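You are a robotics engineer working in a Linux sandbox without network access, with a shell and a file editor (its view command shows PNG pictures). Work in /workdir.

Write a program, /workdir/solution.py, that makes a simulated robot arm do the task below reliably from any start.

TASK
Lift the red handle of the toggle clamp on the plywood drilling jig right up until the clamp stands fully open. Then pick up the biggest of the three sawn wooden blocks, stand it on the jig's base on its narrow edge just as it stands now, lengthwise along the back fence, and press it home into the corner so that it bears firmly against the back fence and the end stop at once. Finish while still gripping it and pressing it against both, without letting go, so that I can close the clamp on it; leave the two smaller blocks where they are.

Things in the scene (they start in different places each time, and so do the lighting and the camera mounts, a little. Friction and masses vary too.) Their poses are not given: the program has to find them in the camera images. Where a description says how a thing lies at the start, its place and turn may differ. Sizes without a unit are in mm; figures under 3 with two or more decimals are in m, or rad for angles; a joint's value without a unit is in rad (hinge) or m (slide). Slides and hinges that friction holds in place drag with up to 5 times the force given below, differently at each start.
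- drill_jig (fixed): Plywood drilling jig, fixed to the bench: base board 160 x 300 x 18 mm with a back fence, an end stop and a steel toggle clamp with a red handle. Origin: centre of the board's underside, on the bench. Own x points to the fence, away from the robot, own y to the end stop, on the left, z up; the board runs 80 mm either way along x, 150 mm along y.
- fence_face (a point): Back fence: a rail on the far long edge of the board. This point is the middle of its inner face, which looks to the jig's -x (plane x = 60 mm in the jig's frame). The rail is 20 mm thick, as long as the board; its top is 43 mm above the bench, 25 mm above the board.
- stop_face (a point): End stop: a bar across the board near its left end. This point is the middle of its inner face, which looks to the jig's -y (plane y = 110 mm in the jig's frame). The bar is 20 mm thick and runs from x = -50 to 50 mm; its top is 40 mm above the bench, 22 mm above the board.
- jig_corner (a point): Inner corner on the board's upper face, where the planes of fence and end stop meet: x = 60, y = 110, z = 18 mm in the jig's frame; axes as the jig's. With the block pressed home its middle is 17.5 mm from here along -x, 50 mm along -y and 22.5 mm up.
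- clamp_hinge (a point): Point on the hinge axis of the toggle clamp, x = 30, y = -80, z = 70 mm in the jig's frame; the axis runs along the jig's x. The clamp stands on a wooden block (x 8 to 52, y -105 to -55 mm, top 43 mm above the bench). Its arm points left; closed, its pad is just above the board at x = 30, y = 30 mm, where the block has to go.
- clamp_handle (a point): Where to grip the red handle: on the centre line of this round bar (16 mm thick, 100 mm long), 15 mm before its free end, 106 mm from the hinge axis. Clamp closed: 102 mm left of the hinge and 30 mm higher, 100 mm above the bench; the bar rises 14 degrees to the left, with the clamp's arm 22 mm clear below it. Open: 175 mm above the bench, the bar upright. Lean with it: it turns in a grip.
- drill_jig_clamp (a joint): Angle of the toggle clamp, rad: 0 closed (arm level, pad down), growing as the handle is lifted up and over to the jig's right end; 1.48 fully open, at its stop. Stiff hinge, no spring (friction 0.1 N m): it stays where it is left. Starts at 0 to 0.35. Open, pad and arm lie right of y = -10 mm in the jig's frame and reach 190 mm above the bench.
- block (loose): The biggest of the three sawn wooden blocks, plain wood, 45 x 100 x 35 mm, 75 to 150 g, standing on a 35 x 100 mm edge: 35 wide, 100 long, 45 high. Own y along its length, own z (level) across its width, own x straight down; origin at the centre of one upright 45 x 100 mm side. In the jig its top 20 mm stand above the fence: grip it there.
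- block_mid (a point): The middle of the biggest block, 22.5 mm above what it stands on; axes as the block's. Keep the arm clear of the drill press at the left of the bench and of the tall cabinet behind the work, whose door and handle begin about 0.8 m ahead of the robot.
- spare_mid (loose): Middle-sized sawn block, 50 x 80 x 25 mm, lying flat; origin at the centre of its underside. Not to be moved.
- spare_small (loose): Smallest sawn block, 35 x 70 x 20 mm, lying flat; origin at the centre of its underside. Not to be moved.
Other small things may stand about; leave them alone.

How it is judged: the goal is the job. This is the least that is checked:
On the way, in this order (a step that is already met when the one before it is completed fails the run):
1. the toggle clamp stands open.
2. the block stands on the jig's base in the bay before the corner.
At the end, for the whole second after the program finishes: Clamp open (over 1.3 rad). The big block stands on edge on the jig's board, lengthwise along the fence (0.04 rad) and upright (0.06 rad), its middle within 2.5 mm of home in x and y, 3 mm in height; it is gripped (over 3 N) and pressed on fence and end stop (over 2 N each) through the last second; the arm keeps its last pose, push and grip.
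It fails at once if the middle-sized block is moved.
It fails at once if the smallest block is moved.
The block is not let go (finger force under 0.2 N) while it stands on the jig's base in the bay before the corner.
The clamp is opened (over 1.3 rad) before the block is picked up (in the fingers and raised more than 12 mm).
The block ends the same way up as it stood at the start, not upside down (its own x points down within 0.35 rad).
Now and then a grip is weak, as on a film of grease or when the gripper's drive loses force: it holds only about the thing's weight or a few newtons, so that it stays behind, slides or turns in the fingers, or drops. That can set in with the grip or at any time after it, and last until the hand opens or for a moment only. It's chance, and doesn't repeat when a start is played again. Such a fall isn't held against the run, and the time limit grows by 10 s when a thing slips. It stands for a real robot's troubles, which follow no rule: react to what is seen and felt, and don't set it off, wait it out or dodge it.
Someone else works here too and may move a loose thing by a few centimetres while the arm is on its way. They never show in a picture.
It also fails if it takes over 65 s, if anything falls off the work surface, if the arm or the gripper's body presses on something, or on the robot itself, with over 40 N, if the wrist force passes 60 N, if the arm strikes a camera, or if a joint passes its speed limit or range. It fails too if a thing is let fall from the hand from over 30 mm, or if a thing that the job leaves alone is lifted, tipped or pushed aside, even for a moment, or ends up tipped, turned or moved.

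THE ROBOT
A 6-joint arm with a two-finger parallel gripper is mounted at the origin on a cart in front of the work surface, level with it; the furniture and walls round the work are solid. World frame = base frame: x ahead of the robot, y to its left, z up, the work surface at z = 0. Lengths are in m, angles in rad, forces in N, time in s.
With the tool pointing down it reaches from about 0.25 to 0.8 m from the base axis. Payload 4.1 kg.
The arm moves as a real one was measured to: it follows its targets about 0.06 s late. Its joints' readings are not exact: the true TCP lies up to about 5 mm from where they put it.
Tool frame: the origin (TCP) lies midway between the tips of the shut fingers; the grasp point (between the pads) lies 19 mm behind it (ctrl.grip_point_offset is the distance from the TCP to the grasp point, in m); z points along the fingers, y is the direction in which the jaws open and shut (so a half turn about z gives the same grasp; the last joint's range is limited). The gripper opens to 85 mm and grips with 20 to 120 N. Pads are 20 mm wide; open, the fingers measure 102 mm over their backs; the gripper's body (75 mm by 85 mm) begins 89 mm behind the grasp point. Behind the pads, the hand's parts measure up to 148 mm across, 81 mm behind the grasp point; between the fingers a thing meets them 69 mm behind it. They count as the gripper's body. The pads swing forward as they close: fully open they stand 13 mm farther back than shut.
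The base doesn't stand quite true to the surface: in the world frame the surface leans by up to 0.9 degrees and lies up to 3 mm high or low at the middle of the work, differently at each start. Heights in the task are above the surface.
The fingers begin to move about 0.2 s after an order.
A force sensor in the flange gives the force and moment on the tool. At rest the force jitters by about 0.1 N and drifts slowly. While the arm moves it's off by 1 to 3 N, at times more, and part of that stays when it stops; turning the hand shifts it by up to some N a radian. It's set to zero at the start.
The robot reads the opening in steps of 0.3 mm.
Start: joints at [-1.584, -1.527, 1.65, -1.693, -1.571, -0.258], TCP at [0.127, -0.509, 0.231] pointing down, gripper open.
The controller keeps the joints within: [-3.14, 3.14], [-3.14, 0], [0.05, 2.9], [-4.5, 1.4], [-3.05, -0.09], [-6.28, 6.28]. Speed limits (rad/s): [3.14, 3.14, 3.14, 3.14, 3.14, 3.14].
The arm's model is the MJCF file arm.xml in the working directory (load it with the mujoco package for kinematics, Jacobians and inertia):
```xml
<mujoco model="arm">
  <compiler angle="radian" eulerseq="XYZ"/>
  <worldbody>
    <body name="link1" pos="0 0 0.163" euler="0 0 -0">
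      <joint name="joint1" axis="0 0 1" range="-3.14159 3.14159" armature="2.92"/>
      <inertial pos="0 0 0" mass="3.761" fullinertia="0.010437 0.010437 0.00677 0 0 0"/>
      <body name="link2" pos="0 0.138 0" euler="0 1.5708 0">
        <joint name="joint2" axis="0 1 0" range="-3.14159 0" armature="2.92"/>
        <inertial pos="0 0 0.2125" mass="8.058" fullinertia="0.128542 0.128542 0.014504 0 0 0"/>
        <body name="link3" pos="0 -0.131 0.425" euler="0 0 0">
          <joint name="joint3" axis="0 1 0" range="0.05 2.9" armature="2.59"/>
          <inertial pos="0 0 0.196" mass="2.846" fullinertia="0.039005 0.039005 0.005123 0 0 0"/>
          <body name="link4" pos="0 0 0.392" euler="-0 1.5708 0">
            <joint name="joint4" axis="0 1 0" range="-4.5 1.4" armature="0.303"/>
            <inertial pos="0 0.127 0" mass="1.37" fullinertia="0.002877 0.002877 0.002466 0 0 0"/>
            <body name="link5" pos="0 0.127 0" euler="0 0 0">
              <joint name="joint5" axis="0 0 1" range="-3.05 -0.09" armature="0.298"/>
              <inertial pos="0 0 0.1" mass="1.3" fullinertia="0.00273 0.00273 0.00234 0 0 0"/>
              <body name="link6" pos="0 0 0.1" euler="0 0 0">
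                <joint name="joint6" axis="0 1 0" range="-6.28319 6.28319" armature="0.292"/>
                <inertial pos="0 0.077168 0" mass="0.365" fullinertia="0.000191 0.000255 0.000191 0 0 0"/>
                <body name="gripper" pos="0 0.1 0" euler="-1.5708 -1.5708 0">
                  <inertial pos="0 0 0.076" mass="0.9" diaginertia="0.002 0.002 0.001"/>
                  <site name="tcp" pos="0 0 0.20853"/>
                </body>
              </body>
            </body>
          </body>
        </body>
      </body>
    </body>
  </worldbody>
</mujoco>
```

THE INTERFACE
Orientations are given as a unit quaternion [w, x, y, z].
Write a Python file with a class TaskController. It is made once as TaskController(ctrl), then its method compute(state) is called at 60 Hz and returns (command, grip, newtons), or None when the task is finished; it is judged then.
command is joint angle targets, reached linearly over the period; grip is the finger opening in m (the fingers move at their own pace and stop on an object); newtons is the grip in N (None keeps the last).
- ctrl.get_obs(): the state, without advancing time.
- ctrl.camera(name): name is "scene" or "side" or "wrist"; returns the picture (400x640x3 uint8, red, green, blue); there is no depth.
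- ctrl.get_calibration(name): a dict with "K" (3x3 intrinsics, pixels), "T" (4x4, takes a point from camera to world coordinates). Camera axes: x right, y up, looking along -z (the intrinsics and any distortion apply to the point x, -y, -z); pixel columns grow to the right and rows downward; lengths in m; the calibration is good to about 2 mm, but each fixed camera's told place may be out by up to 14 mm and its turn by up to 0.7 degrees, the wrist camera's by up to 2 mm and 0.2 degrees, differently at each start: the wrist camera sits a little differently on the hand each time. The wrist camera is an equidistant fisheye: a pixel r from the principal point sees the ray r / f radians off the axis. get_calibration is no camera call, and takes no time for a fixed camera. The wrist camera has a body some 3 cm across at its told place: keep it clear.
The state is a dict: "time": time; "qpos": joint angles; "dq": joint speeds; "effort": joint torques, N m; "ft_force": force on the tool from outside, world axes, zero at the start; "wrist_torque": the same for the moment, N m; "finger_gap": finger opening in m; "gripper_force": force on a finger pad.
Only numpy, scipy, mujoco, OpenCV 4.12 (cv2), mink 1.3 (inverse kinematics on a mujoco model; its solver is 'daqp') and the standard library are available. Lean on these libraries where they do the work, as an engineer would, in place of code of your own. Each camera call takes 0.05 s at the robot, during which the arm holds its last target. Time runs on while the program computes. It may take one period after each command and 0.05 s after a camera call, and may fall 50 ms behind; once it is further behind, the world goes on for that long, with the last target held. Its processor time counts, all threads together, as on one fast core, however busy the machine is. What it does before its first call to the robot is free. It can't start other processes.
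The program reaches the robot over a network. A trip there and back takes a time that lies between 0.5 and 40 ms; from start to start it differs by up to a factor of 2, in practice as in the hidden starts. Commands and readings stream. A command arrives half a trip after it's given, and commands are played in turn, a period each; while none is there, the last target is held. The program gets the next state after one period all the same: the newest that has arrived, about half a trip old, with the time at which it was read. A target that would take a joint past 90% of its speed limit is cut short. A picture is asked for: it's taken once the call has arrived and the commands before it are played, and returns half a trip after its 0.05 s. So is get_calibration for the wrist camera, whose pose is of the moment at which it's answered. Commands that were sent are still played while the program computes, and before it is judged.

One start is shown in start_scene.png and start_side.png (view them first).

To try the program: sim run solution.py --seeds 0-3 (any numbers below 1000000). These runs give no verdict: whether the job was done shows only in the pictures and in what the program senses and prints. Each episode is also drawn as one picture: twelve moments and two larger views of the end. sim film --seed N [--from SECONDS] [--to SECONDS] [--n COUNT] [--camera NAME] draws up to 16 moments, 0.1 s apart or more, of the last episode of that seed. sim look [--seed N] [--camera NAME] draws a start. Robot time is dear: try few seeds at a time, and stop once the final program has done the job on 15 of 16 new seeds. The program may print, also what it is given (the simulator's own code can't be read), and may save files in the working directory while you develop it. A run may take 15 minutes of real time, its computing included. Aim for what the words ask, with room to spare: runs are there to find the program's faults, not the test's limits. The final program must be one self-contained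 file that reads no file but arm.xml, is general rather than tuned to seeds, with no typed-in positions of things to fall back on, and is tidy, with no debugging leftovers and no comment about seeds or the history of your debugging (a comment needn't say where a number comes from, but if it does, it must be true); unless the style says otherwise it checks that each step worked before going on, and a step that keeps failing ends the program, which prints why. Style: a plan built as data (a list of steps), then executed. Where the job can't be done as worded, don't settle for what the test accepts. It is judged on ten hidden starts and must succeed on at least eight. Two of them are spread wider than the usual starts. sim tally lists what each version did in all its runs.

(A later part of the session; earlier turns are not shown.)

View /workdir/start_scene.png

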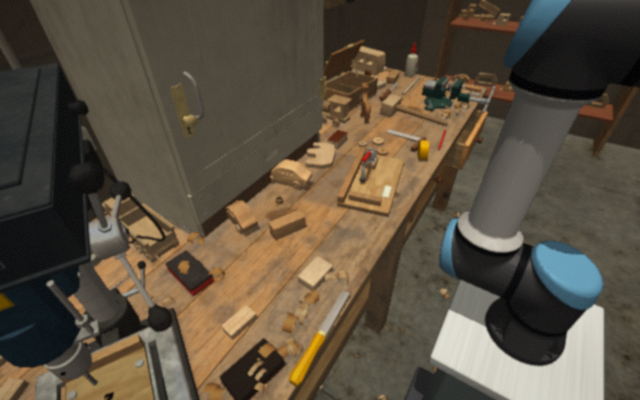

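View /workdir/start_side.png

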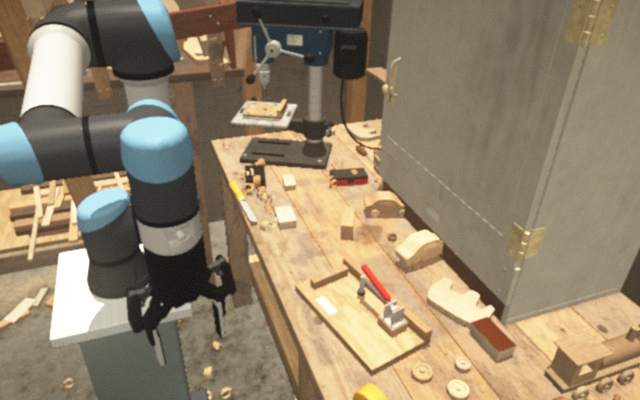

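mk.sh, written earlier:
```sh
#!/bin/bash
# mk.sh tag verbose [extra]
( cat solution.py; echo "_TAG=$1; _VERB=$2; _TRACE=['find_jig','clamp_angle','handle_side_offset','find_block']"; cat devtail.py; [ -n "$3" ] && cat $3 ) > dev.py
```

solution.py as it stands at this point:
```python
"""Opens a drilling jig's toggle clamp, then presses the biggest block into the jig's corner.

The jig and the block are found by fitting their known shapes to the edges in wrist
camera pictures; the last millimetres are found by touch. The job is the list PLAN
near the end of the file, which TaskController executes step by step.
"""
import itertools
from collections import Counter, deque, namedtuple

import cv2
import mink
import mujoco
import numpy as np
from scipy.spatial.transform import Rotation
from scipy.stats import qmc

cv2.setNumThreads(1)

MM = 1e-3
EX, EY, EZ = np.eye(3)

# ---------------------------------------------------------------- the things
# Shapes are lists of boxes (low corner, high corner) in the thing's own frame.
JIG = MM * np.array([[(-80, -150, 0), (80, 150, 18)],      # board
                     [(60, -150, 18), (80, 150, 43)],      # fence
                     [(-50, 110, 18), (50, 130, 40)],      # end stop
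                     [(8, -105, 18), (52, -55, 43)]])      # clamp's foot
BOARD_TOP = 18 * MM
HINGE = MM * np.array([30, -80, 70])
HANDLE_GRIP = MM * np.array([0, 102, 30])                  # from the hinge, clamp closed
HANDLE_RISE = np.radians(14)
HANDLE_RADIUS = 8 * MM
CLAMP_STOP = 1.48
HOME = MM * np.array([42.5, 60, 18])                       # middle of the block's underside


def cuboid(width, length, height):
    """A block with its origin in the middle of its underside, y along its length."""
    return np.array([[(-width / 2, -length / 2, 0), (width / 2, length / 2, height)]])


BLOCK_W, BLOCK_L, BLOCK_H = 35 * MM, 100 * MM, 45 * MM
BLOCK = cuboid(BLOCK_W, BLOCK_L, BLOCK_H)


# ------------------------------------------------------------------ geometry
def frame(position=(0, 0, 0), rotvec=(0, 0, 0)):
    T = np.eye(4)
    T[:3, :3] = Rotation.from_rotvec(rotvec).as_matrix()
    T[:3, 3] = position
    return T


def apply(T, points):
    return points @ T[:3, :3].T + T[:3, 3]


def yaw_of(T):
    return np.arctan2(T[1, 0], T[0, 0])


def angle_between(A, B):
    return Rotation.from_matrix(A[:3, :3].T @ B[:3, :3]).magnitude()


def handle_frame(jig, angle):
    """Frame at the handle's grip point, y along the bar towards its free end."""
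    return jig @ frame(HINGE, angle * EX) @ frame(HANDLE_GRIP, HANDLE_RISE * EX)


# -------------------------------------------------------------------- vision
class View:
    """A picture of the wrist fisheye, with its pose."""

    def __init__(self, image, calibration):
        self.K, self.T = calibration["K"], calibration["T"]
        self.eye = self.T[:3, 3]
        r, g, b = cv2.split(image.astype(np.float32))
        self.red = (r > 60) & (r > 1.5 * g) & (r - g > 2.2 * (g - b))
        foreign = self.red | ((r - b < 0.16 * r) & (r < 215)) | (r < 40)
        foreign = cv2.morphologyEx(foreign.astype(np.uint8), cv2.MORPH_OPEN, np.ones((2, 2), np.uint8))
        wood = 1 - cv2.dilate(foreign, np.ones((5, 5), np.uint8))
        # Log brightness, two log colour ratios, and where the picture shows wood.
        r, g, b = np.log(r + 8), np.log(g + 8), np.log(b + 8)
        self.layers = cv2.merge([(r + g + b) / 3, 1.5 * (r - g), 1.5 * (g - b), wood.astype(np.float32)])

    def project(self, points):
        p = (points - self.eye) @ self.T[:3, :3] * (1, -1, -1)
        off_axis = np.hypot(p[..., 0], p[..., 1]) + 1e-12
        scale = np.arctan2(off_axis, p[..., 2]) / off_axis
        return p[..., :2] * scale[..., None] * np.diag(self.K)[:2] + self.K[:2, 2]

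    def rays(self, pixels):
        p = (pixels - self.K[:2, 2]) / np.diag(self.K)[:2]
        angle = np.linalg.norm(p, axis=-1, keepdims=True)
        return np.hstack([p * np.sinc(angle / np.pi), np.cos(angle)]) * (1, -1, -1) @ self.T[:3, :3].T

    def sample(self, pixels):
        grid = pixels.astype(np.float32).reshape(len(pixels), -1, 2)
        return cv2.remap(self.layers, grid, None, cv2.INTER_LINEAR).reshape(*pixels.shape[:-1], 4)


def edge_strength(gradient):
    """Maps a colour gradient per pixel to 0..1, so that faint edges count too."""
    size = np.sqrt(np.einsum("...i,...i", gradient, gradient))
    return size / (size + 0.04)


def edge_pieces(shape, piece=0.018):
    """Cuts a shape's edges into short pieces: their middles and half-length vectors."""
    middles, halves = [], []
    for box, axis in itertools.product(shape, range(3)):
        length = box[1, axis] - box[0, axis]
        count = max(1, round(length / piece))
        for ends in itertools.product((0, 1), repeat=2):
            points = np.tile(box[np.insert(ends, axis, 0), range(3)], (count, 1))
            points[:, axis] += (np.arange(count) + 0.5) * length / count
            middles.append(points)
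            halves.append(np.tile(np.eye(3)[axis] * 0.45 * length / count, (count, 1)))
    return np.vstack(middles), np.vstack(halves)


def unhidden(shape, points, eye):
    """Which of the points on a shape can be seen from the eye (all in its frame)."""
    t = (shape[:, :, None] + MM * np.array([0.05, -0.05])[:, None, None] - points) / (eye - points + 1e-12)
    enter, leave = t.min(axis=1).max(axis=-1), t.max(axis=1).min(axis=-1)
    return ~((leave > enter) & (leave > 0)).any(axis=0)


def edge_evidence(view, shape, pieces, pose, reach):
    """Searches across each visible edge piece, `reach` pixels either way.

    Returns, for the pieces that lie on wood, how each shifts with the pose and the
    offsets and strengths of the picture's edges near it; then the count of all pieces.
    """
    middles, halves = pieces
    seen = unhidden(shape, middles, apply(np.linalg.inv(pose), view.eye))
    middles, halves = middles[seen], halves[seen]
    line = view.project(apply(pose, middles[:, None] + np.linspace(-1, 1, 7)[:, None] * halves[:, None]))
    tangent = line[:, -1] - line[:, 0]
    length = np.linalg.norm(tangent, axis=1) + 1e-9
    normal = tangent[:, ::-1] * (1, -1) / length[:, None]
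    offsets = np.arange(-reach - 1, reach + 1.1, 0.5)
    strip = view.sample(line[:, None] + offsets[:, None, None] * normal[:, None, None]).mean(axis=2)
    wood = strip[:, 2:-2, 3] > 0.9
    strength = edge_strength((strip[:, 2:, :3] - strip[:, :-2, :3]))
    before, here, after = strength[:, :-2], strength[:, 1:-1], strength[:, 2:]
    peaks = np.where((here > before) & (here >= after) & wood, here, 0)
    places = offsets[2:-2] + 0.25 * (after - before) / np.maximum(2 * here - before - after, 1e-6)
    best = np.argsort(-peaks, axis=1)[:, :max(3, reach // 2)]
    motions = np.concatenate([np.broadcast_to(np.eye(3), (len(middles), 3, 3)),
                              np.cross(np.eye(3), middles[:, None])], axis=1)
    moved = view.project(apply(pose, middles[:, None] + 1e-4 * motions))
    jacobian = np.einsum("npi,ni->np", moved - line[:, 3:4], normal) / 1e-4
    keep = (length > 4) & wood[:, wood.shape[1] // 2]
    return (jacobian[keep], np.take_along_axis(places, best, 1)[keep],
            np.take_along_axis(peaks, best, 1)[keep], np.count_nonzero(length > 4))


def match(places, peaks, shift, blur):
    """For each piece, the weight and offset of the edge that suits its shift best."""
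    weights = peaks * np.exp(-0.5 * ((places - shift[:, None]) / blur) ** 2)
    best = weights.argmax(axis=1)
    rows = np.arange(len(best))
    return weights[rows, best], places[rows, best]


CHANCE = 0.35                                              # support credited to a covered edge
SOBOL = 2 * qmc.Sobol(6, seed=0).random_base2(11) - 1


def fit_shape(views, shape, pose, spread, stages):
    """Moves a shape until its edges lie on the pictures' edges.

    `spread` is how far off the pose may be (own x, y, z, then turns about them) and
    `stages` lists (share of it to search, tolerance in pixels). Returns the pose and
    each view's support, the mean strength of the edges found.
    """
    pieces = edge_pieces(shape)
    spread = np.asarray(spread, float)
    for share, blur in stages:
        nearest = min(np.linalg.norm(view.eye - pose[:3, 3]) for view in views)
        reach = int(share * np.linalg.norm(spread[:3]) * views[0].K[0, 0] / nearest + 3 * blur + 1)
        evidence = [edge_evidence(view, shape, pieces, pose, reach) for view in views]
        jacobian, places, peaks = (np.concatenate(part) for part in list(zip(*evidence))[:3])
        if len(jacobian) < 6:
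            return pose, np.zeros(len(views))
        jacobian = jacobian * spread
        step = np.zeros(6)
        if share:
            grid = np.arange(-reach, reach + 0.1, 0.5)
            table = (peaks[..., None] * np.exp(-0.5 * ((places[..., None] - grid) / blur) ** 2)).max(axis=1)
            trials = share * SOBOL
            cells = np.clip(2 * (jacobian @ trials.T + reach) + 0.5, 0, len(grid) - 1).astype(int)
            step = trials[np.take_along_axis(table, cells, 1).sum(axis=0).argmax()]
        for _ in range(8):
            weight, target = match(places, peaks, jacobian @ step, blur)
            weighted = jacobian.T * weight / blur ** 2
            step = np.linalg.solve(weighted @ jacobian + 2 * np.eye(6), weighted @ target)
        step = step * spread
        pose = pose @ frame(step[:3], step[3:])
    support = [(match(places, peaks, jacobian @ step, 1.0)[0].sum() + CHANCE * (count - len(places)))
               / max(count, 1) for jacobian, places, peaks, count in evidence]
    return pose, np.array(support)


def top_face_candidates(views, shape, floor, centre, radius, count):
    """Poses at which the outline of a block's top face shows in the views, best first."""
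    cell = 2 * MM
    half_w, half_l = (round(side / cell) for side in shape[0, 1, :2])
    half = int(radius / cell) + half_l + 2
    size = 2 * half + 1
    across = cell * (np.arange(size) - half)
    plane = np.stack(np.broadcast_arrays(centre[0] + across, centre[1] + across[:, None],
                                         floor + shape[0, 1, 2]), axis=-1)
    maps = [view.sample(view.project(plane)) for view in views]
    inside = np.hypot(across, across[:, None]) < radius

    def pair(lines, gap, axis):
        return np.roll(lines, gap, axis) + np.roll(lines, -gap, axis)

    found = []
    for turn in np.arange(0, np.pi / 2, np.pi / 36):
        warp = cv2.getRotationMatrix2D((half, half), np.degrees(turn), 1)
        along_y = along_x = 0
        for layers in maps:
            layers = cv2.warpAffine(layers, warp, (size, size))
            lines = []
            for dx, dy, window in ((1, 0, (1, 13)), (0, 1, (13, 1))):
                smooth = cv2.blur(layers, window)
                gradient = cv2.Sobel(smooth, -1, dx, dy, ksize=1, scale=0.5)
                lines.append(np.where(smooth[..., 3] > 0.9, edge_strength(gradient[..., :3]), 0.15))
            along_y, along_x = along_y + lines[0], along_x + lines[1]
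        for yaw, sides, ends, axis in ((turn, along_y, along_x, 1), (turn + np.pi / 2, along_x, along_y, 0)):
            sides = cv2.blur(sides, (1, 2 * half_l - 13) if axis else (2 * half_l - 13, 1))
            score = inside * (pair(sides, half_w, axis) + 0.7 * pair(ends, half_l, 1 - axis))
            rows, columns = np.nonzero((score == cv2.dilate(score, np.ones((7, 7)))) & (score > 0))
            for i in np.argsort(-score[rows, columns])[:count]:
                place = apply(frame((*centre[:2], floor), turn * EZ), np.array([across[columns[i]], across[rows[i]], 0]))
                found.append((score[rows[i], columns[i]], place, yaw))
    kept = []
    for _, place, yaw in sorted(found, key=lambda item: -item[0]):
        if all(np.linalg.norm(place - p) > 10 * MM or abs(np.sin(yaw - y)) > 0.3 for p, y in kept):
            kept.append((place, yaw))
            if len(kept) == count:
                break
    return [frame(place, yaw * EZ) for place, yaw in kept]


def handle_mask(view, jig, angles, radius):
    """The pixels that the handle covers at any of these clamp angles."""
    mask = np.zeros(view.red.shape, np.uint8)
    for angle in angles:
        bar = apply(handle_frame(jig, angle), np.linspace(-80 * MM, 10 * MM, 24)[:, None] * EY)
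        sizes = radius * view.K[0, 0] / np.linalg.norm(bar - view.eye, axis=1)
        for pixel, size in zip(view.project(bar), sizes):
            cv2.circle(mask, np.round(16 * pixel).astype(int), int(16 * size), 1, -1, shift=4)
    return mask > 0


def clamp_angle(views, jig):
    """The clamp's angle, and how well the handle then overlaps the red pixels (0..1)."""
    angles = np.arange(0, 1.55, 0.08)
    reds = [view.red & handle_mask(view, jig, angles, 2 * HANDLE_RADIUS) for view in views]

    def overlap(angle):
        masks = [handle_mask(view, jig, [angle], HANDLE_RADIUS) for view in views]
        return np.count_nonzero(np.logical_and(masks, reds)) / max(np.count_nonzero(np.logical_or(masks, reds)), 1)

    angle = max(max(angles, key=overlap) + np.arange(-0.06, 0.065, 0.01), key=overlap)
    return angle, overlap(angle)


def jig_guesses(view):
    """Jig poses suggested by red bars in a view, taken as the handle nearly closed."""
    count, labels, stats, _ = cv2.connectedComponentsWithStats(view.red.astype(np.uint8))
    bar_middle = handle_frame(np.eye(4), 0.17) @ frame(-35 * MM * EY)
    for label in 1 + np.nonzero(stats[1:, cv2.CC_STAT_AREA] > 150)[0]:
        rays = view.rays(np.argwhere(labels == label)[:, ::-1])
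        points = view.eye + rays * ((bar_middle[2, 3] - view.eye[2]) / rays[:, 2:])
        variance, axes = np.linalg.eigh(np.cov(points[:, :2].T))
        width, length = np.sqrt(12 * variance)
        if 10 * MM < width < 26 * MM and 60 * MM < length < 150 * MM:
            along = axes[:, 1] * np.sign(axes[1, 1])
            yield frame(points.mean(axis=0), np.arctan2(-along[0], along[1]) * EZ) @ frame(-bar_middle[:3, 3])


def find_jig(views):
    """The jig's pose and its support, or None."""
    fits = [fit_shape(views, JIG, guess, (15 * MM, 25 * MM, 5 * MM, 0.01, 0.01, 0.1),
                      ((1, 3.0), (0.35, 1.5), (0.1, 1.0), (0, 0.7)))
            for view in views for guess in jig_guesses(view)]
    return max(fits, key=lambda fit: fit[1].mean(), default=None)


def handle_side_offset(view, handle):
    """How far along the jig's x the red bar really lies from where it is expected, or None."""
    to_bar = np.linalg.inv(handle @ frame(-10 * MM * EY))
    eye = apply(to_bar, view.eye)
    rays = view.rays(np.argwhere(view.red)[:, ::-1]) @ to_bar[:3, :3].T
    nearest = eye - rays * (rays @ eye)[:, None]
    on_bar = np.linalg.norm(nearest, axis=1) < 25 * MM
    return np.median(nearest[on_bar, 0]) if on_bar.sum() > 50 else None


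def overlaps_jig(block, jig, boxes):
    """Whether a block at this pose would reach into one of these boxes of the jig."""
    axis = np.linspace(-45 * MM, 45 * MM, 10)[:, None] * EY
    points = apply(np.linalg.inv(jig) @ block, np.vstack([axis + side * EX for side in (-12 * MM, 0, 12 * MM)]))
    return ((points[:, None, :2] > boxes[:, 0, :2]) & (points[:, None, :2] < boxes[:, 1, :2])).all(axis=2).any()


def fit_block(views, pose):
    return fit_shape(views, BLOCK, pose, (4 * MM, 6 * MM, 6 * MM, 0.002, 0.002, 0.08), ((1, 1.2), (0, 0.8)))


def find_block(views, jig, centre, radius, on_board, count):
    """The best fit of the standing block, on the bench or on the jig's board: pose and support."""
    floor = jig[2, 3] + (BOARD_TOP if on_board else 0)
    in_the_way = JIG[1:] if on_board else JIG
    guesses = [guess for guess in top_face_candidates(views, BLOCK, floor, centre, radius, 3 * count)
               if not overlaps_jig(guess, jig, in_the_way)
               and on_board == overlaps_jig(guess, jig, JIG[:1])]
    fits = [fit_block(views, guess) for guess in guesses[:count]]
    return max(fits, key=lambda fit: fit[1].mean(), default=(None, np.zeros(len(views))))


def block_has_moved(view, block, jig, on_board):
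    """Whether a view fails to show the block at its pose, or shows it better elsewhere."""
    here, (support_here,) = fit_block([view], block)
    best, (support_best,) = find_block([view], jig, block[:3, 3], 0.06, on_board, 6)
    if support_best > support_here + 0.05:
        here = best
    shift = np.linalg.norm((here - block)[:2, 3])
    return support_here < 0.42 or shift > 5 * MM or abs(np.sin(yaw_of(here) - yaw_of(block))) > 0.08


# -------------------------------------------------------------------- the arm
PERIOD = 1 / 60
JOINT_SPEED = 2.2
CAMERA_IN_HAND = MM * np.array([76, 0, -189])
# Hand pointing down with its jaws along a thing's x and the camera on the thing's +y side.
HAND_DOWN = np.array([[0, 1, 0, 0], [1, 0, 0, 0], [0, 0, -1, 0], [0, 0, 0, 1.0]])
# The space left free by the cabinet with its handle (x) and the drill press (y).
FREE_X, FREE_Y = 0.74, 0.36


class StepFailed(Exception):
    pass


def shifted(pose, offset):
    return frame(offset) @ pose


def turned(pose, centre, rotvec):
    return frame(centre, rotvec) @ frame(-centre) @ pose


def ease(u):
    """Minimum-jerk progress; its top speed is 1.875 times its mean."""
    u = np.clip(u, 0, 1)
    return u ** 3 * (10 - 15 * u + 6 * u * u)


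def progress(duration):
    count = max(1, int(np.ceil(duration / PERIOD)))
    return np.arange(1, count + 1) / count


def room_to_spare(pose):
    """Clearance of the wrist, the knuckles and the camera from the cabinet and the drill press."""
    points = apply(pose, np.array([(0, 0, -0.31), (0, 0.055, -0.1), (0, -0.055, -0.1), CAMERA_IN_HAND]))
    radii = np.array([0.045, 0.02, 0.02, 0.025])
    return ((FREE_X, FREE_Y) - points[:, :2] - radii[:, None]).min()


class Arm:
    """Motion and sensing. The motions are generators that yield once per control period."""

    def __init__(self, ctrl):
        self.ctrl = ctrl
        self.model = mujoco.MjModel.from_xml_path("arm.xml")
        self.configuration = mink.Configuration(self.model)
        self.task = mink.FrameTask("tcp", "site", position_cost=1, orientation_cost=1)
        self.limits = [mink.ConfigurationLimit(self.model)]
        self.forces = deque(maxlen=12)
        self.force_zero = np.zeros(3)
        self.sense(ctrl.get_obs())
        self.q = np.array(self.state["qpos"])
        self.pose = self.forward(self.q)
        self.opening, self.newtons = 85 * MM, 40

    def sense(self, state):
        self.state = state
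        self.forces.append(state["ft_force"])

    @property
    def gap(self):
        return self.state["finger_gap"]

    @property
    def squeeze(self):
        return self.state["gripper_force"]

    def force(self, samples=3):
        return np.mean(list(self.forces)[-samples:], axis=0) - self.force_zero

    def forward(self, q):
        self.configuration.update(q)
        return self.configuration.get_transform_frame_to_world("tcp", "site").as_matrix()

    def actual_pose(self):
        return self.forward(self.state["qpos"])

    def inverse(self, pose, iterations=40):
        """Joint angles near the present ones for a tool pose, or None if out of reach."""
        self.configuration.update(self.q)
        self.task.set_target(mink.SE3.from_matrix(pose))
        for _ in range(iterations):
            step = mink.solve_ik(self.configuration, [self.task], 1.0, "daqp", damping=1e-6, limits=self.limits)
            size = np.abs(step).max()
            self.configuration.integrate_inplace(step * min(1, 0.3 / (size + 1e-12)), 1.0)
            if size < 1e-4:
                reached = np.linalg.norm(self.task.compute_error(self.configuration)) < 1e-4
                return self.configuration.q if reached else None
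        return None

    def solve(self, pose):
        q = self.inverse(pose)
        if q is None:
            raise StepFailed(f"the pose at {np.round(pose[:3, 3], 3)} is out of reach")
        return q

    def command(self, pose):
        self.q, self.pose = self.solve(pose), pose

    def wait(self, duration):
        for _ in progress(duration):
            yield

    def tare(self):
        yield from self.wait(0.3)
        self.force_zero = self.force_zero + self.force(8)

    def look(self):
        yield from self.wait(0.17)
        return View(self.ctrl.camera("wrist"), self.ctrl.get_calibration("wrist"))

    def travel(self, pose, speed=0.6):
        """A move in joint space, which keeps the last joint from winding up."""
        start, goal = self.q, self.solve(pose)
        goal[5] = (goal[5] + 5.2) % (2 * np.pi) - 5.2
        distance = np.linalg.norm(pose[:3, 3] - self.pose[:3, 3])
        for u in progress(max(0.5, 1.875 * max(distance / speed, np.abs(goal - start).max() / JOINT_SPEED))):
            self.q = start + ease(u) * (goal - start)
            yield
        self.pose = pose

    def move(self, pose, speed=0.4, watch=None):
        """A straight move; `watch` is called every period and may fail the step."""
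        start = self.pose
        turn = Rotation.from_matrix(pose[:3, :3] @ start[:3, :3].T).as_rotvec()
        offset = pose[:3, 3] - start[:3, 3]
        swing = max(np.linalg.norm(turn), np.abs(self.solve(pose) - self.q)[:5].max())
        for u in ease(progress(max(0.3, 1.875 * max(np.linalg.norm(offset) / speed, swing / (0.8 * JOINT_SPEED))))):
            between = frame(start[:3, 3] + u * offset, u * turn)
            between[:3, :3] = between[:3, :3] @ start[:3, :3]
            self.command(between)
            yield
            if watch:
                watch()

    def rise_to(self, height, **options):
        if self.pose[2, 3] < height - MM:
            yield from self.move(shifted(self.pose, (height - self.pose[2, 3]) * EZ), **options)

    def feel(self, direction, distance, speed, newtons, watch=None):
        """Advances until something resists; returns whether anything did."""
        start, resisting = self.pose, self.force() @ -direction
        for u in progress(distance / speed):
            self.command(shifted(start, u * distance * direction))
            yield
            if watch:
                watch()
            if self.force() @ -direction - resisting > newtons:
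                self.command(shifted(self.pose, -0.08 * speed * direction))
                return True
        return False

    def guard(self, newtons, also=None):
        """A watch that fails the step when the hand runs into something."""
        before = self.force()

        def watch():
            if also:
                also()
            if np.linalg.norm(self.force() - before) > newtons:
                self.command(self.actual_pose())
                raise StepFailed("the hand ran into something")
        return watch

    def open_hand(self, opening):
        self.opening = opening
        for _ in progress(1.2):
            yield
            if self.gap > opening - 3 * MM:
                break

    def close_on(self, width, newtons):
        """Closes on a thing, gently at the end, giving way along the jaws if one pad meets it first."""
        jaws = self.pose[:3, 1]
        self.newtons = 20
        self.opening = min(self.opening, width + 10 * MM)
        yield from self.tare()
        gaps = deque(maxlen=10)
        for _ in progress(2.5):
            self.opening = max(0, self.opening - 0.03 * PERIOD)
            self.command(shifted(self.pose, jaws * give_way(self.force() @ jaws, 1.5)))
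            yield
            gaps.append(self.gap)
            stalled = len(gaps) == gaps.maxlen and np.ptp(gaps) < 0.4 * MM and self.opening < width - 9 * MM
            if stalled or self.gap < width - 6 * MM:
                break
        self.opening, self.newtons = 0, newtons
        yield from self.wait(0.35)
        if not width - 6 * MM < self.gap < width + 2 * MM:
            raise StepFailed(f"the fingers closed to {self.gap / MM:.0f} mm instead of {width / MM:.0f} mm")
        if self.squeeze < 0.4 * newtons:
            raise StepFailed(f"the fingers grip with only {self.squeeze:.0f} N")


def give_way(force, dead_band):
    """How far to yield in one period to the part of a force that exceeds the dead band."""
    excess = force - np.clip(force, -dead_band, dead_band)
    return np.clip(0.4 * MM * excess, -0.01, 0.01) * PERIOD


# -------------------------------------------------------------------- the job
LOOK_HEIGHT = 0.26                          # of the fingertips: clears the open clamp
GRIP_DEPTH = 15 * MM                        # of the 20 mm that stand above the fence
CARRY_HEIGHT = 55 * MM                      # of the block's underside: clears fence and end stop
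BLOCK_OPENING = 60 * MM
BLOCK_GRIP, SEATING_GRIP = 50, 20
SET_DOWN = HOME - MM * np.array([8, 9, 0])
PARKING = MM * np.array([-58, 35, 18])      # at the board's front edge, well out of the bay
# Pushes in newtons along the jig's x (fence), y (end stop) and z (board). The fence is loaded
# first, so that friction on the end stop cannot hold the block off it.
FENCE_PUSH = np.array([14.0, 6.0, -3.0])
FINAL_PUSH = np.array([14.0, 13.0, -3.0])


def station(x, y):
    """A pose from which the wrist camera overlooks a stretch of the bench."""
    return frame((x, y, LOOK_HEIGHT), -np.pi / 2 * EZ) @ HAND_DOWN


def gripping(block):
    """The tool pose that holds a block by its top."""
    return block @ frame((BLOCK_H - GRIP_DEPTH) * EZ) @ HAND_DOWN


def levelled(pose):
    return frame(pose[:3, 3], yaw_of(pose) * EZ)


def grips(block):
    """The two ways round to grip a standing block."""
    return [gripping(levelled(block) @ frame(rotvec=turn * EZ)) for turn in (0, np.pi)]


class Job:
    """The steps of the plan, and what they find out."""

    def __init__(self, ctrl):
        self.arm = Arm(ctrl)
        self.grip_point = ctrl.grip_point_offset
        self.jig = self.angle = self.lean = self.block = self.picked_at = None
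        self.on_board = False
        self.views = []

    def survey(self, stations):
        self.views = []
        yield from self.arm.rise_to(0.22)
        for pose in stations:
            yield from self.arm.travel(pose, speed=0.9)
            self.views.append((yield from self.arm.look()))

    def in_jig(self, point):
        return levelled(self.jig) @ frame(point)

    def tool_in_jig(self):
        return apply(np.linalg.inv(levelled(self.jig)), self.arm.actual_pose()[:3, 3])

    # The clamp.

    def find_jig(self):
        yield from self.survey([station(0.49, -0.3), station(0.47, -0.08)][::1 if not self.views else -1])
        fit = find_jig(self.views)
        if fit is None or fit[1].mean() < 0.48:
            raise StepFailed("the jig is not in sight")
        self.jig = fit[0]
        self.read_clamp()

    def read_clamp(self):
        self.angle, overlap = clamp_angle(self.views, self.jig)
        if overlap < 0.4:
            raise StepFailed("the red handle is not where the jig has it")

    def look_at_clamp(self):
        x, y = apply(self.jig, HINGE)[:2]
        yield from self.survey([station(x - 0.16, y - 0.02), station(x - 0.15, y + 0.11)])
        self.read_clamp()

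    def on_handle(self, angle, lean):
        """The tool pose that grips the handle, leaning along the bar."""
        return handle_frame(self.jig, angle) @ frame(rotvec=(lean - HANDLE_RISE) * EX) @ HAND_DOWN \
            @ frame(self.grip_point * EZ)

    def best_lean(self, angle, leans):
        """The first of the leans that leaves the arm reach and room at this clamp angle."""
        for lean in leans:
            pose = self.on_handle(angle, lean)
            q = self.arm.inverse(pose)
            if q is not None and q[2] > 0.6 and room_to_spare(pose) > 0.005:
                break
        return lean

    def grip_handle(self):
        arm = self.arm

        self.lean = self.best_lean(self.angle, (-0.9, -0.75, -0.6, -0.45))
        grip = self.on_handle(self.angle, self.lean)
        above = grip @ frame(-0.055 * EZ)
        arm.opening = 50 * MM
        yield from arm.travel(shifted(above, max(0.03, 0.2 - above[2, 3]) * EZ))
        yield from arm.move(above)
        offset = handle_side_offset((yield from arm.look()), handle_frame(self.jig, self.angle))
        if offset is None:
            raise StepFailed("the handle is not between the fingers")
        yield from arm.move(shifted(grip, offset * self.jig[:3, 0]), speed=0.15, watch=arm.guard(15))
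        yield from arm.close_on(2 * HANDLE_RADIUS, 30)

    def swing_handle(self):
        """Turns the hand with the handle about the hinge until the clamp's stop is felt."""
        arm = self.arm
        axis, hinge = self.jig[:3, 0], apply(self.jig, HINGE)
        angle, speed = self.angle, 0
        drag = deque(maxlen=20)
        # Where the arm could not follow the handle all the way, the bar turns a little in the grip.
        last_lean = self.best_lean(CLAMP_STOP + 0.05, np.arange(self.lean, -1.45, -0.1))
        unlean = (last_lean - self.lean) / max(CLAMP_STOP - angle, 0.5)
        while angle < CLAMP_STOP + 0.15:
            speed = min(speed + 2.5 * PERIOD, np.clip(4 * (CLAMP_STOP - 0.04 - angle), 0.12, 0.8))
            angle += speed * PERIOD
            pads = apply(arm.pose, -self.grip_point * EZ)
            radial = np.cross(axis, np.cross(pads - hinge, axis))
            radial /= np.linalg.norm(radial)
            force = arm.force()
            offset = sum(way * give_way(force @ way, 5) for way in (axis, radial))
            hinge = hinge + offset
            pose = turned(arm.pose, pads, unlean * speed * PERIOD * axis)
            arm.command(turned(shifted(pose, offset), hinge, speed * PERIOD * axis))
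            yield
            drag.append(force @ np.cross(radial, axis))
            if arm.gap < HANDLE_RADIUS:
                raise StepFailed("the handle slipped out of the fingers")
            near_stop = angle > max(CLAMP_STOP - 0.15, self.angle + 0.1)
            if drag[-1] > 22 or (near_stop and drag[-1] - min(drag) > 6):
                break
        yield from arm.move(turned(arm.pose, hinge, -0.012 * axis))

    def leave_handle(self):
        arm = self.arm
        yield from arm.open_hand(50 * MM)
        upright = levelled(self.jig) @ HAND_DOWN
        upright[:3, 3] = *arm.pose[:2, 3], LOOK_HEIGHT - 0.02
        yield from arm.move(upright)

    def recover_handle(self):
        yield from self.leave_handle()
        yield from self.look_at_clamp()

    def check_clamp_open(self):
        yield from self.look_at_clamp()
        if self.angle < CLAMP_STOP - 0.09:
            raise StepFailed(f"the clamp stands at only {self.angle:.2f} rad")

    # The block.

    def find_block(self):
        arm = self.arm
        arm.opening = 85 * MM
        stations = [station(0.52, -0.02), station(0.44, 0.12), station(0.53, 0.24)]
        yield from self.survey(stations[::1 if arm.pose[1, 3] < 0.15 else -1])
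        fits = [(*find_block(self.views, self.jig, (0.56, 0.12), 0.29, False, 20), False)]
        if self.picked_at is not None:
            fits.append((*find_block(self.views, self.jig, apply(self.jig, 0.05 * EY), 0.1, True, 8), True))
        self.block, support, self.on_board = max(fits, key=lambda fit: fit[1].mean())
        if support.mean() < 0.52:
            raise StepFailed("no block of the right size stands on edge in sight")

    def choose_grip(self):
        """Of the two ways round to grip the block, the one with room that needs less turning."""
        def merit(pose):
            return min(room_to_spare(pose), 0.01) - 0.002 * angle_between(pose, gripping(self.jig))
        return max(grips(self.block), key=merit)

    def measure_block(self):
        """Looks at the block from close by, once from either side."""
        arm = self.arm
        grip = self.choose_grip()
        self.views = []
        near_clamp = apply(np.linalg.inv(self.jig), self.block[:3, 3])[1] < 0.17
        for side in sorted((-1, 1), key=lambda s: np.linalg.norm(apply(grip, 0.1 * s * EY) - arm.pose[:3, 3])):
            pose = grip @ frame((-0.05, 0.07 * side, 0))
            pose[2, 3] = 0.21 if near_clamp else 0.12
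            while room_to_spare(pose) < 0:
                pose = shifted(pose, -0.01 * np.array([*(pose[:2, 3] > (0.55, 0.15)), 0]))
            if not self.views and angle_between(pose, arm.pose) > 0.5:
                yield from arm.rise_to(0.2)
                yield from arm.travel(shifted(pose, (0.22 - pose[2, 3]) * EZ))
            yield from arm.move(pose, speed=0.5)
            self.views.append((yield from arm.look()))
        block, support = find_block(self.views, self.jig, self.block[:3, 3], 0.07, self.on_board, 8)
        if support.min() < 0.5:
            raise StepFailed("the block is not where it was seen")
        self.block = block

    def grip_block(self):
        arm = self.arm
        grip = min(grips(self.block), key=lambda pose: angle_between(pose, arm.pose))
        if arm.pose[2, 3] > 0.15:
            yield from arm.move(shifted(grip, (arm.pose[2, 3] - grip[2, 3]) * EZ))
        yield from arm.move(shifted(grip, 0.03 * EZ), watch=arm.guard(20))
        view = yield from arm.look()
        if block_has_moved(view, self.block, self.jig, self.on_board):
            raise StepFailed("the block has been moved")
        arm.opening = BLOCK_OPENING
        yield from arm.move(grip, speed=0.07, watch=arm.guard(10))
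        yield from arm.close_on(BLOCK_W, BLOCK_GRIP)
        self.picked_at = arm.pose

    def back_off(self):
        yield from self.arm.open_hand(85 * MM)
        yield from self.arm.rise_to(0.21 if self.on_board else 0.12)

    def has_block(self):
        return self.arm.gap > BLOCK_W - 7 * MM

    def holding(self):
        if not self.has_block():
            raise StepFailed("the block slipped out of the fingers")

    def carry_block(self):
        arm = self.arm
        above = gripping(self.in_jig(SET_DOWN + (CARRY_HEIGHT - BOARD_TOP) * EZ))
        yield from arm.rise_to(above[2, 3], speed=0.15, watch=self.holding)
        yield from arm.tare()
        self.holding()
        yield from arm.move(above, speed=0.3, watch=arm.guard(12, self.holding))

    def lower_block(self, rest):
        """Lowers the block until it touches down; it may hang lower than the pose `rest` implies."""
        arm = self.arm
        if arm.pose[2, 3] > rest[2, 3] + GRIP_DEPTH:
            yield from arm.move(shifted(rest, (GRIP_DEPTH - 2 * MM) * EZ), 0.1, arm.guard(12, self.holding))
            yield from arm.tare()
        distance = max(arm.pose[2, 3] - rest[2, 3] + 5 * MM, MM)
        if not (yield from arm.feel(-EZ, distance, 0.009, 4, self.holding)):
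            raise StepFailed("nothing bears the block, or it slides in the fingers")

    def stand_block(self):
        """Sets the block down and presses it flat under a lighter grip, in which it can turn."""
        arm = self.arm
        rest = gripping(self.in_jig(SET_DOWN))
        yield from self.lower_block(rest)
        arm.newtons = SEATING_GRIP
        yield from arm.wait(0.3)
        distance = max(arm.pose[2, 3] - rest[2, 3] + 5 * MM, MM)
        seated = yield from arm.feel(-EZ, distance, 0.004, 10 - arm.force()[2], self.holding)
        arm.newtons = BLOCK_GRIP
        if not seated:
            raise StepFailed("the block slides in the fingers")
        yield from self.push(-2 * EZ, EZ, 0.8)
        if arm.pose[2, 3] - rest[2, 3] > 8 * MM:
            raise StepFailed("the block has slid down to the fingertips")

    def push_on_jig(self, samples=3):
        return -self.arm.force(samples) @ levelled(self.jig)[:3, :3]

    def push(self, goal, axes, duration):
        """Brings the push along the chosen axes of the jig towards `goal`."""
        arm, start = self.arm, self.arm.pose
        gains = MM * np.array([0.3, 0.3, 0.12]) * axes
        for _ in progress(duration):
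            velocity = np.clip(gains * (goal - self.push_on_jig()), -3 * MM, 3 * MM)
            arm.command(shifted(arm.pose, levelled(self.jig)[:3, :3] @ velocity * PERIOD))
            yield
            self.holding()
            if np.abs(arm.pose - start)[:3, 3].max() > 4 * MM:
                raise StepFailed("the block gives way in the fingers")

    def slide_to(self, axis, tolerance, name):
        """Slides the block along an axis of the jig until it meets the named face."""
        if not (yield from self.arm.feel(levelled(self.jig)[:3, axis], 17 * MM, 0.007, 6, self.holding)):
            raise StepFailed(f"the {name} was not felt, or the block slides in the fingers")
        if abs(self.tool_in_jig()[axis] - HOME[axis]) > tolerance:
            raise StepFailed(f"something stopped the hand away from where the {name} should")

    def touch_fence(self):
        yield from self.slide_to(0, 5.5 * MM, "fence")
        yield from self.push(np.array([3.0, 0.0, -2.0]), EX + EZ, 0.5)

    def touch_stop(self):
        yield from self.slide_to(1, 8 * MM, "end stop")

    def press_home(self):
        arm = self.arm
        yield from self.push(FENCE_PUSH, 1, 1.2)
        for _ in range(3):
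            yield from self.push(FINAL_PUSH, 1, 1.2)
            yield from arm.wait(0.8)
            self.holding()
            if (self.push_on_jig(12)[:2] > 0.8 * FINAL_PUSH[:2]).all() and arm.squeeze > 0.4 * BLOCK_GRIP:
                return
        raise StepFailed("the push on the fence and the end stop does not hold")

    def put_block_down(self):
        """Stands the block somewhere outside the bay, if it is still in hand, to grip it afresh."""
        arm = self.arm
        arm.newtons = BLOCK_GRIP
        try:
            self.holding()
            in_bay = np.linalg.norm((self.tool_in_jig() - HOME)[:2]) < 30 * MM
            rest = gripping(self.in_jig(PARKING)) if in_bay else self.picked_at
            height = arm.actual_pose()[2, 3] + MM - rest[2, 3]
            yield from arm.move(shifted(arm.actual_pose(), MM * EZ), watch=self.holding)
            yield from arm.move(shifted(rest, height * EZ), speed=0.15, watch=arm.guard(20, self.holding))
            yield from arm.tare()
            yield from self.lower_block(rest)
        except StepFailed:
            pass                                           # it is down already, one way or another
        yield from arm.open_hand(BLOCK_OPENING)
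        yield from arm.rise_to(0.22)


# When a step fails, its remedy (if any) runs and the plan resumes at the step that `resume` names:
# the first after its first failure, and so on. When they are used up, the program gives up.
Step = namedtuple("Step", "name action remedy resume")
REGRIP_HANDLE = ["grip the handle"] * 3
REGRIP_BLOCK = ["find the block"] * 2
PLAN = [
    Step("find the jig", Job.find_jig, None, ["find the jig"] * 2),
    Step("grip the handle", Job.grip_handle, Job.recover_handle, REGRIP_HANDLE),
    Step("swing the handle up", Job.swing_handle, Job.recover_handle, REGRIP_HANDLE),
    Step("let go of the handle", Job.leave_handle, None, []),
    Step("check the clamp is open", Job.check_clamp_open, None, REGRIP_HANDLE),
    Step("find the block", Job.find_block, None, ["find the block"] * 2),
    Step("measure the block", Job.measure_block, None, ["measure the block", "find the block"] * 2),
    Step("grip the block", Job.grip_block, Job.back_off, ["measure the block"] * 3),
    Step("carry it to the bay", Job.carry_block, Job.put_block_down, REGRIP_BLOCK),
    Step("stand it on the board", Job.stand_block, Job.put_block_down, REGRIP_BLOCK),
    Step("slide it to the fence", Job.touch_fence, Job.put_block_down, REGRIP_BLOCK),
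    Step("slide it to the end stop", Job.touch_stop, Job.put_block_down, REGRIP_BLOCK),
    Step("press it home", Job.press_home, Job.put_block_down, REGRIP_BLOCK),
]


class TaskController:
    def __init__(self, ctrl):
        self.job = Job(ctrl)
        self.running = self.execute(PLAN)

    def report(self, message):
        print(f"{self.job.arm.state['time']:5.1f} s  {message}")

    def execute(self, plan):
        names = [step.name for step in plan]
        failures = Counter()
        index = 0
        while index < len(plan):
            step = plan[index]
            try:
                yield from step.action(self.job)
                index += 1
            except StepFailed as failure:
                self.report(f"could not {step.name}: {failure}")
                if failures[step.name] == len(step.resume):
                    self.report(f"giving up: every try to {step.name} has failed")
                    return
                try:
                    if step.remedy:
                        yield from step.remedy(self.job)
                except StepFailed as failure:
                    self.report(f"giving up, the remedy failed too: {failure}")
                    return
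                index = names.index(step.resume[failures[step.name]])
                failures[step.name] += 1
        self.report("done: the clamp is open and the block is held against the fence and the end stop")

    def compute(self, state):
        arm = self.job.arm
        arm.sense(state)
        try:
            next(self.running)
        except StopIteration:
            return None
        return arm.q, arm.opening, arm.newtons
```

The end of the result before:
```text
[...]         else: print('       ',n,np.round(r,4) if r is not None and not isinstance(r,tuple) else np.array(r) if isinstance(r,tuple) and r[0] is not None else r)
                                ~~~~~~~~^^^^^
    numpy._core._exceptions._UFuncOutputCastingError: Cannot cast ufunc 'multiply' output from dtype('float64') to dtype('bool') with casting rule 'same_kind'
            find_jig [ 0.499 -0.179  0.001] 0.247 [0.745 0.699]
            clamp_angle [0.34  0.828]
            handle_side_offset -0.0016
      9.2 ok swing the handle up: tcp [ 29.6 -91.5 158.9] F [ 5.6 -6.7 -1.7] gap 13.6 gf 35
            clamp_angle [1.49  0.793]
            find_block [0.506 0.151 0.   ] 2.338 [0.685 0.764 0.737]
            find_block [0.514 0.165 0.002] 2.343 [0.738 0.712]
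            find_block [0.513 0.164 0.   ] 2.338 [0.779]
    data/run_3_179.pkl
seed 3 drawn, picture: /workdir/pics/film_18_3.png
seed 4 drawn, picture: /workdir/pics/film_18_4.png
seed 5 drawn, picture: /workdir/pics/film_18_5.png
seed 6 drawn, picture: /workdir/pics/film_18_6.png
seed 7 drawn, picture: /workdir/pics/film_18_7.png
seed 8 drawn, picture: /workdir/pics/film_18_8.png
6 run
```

```bash
cd /workdir; sed -i "s/else: print('       ',n,np.round.*/else: print('       ',n,np.array(r))/" devtail.py; wc -l solution.py; grep -n "^def \|^class \|    def " solution.py | awk -F'def ' '{print $2}' | cut -d'(' -f1 | sort | uniq -d
cat > t6.py <<'E'
from solution import *
import pickle,glob
np.set_printoptions(precision=3,suppress=True,linewidth=170)
rng=np.random.default_rng(0)
for f in sorted(glob.glob('data/run_3*')+glob.glob('data/run_2_[12][15]2*')):
    L=pickle.load(open(f,'rb')); jig=L['jig']
    G=lambda k:[View(im,c) for n,im,c,p,g in L['views'] if n.startswith(k)]
    S,M,H=G('find the block')[:3],G('measure')[:2],G('grip the block')[0]
    C=[g for g in top_face_candidates(S,BLOCK,jig[2,3],(.56,.12),.29,60) if not overlaps_jig(g,jig,JIG)][:20]
    R=[fit_block(S,c) for c in C]; o=sorted(range(len(R)),key=lambda i:-R[i][1].mean())
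    b=R[o[0]][0]; o2=[i for i in o if np.linalg.norm((R[i][0]-b)[:2,3])>.02][0]
    bb,s=find_block(M,jig,b[:3,3],.07,False,8)
    C=top_face_candidates(M,BLOCK,jig[2,3],b[:3,3],.12,30); R2=[fit_block(M,c) for c in C]; false=max(r[1].min() for r in R2 if np.linalg.norm((r[0]-bb)[:2,3])>.03)
    mv=[block_has_moved(H,bb@frame(d,r*EZ),jig,False) for d,r in[((0,0,0),0),((0,.012,0),0),((0,-.02,0),0),((.01,0,0),0),((-.02,.01,0),.1),((0,0,0),.25)]]
    print(f[-9:],'rank',o[0],len(R),'true %.2f false %.2f'%(R[o[0]][1].mean(),R[o2][1].mean()),R[o2][0][:2,3],'close',s,'false %.2f'%false,np.array(mv)*1, 'onboard',find_block(S,jig,apply(jig,.05*EY),.1,True,8)[1])
E
OMP_NUM_THREADS=1 python t6.py
```

```text
909 solution.py

__init__
find_block
find_jig
2_112.pkl rank 0 20 true 0.65 false 0.54 [0.537 0.148] close [0.743 0.648] false 0.51 [0 1 1 1 1 1] onboard [0.445 0.422 0.495]
2_252.pkl rank 0 20 true 0.79 false 0.47 [0.393 0.296] close [0.718 0.694] false 0.50 [0 0 1 1 1 1] onboard [0.515 0.454 0.578]
3_179.pkl rank 0 20 true 0.73 false 0.50 [ 0.69  -0.113] close [0.738 0.712] false 0.44 [0 1 1 1 1 1] onboard [0.506 0.49  0.441]
3_205.pkl rank 4 20 true 0.67 false 0.47 [0.407 0.336] close [0.691 0.7  ] false 0.37 [0 1 1 1 1 1] onboard [0.538 0.45  0.498]
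3_216.pkl rank 0 20 true 0.74 false 0.49 [ 0.687 -0.114] close [0.727 0.689] false 0.44 [0 1 1 1 1 1] onboard [0.444 0.255 0.633]
3_243.pkl rank 0 20 true 0.69 false 0.50 [0.417 0.287] close [0.531 0.618] false 0.47 [0 1 1 1 1 1] onboard [0.498 0.486 0.423]
3_245.pkl rank 0 20 true 0.67 false 0.48 [ 0.691 -0.111] close [0.704 0.681] false 0.40 [0 1 1 1 1 1] onboard [0.366 0.376 0.466]
3_274.pkl rank 0 20 true 0.63 false 0.49 [ 0.691 -0.112] close [0.639 0.659] false 0.40 [0 1 1 1 1 1] onboard [0.427 0.445 0.471]
```

```bash
cd /workdir; cat > t7.py <<'E'
from solution import *
import pickle
rows=[]
for f,idx in [('3_243',(8,9,10)),('3_274',(5,8,10)),('3_216',(8,9,10))]:
    L=pickle.load(open(f'data/run_{f}.pkl','rb')); rows.append(np.hstack([L['views'][i][1] for i in idx]))
cv2.imwrite('m1.png',np.vstack(rows)[...,::-1])
E
python t7.py
```

View /workdir/m1.png

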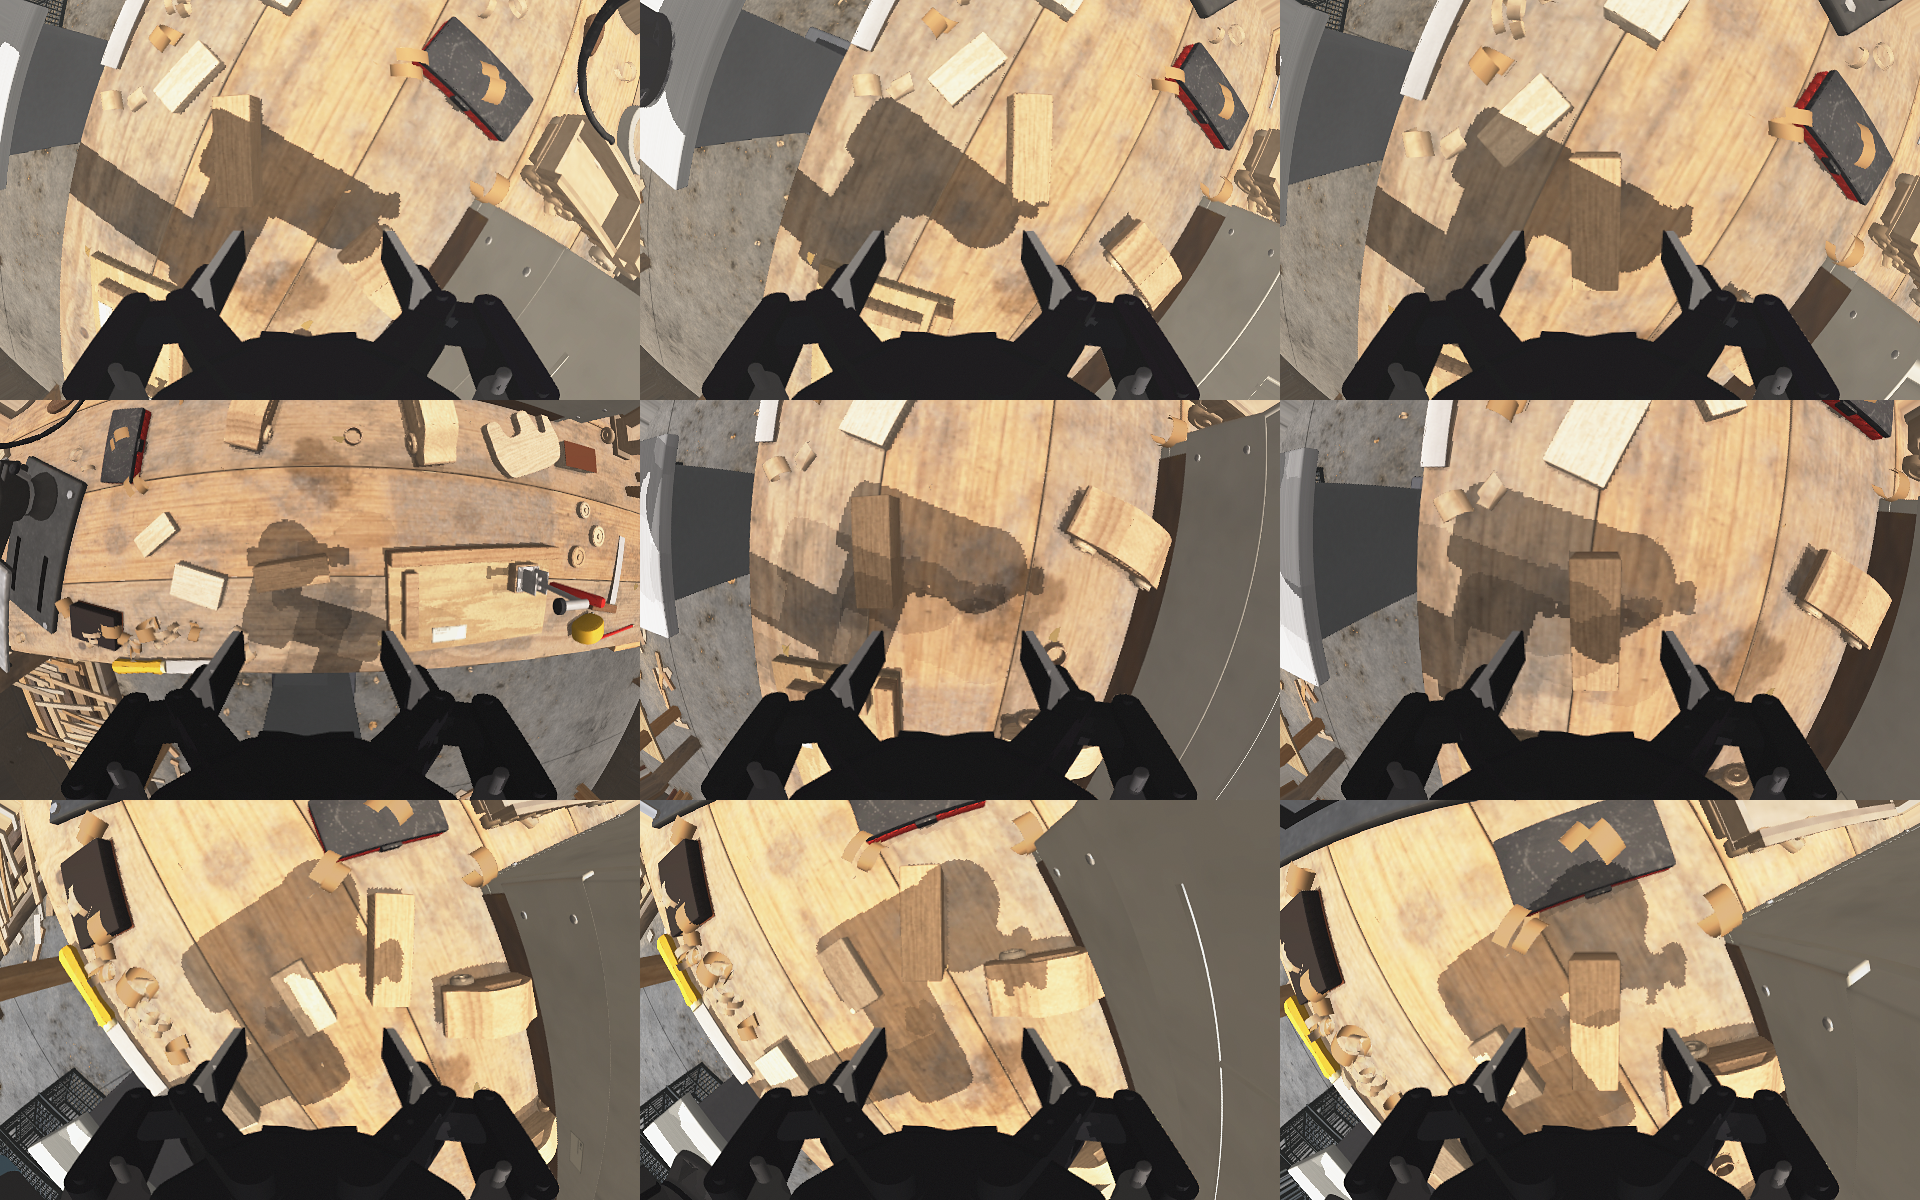

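```bash
cd /workdir; python - <<'E'
s=open('solution.py').read()
def rep(a,b):
    global s
    assert s.count(a)==1,(s.count(a),a); s=s.replace(a,b)
rep("support_best > support_here + 0.05","support_best > support_here + 0.02")
rep("support_here < 0.42","support_here < 0.45")
rep("if support.min() < 0.5:","if support.mean() < 0.52 or support.min() < 0.44:")
rep("            pose = grip @ frame((-0.05, 0.07 * side, 0))","            pose = grip @ frame((-back, aside * side, 0))")
rep("        near_clamp = apply","        back, aside = next(self.viewpoints)\n        near_clamp = apply")
rep("""        self.views = []

    def survey""","""        self.views = []
        # Each close look at the block is taken from new places, which moves the arm's shadow too.
        self.viewpoints = itertools.cycle([(0.05, 0.07), (0.02, 0.095), (0.075, 0.09)])

    def survey""")
rep("""        yield from arm.tare()
        self.holding()
        yield from arm.move(above, speed=0.3, watch=arm.guard(12, self.holding))
""","""        yield from arm.tare()
        self.holding()
        too_far = arm.pose[0, 3] - (FREE_X - 0.1)          # things stand along the cabinet
        if too_far > 5 * MM:
            yield from arm.move(shifted(arm.pose, -too_far * EX), 0.2, arm.guard(12, self.holding))
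        yield from arm.move(above, 0.3, arm.guard(15, self.holding))
""")
open('solution.py','w').write(s)
E
OMP_NUM_THREADS=1 python t6.py | cut -c70-140; ./mk.sh 4 0; sim run dev.py --seeds 5
```

```text
.648] false 0.51 [0 1 1 1 1 1] onboard [0.445 0.422 0.495]
.694] false 0.50 [0 0 1 1 1 1] onboard [0.515 0.454 0.578]
 0.712] false 0.44 [0 1 1 1 1 1] onboard [0.506 0.49  0.441]
.7  ] false 0.37 [0 1 1 1 1 1] onboard [0.538 0.45  0.498]
 0.689] false 0.44 [0 1 1 1 1 1] onboard [0.444 0.255 0.633]
.618] false 0.47 [0 1 1 1 1 1] onboard [0.498 0.486 0.423]
 0.681] false 0.40 [0 1 1 1 1 1] onboard [0.366 0.376 0.466]
 0.659] false 0.40 [0 1 1 1 1 1] onboard [0.427 0.445 0.471]
seed 5: ran (35.36 s, 0.62 s of it while the program computed)
  peaks (forces smoothed over 0.04 s; joint_speed as a share of its limit): {'wrist_N': 19.69, 'joint_speed': 0.69}
  printed:
            find_jig [ 0.49  -0.217 -0.002] 0.094 [0.606 0.714]
            clamp_angle [0.04 0.83]
            handle_side_offset -0.002421177380001022
      9.2 ok swing the handle up: tcp [ 25.9 -91.8 156.5] F [ 3.3 -5.8  5.3] gap 13.6 gf 34
            clamp_angle [1.47  0.825]
            find_block [0.682 0.164 0.002] 2.639 [0.726 0.655 0.817]
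            find_block [0.68  0.165 0.004] 2.643 [0.734 0.691]
            find_block [0.679 0.164 0.001] 2.645 [0.717]
            block_has_moved False
     27.5 ok stand it on the board: tcp [34.8 50.8 50.5] F [-0.3 -0.1 -3.6] gap 31.4 gf 54
     34.0 ok press it home: tcp [40.5 63.4 50.8] F [13.7 12.6 -3.1] gap 31.4 gf 54
     34.0 s  done: the clamp is open and the block is held against the fence and the end stop
    data/run_4_216.pkl
seed 5 drawn, picture: /workdir/pics/film_19_5.png
1 run
```

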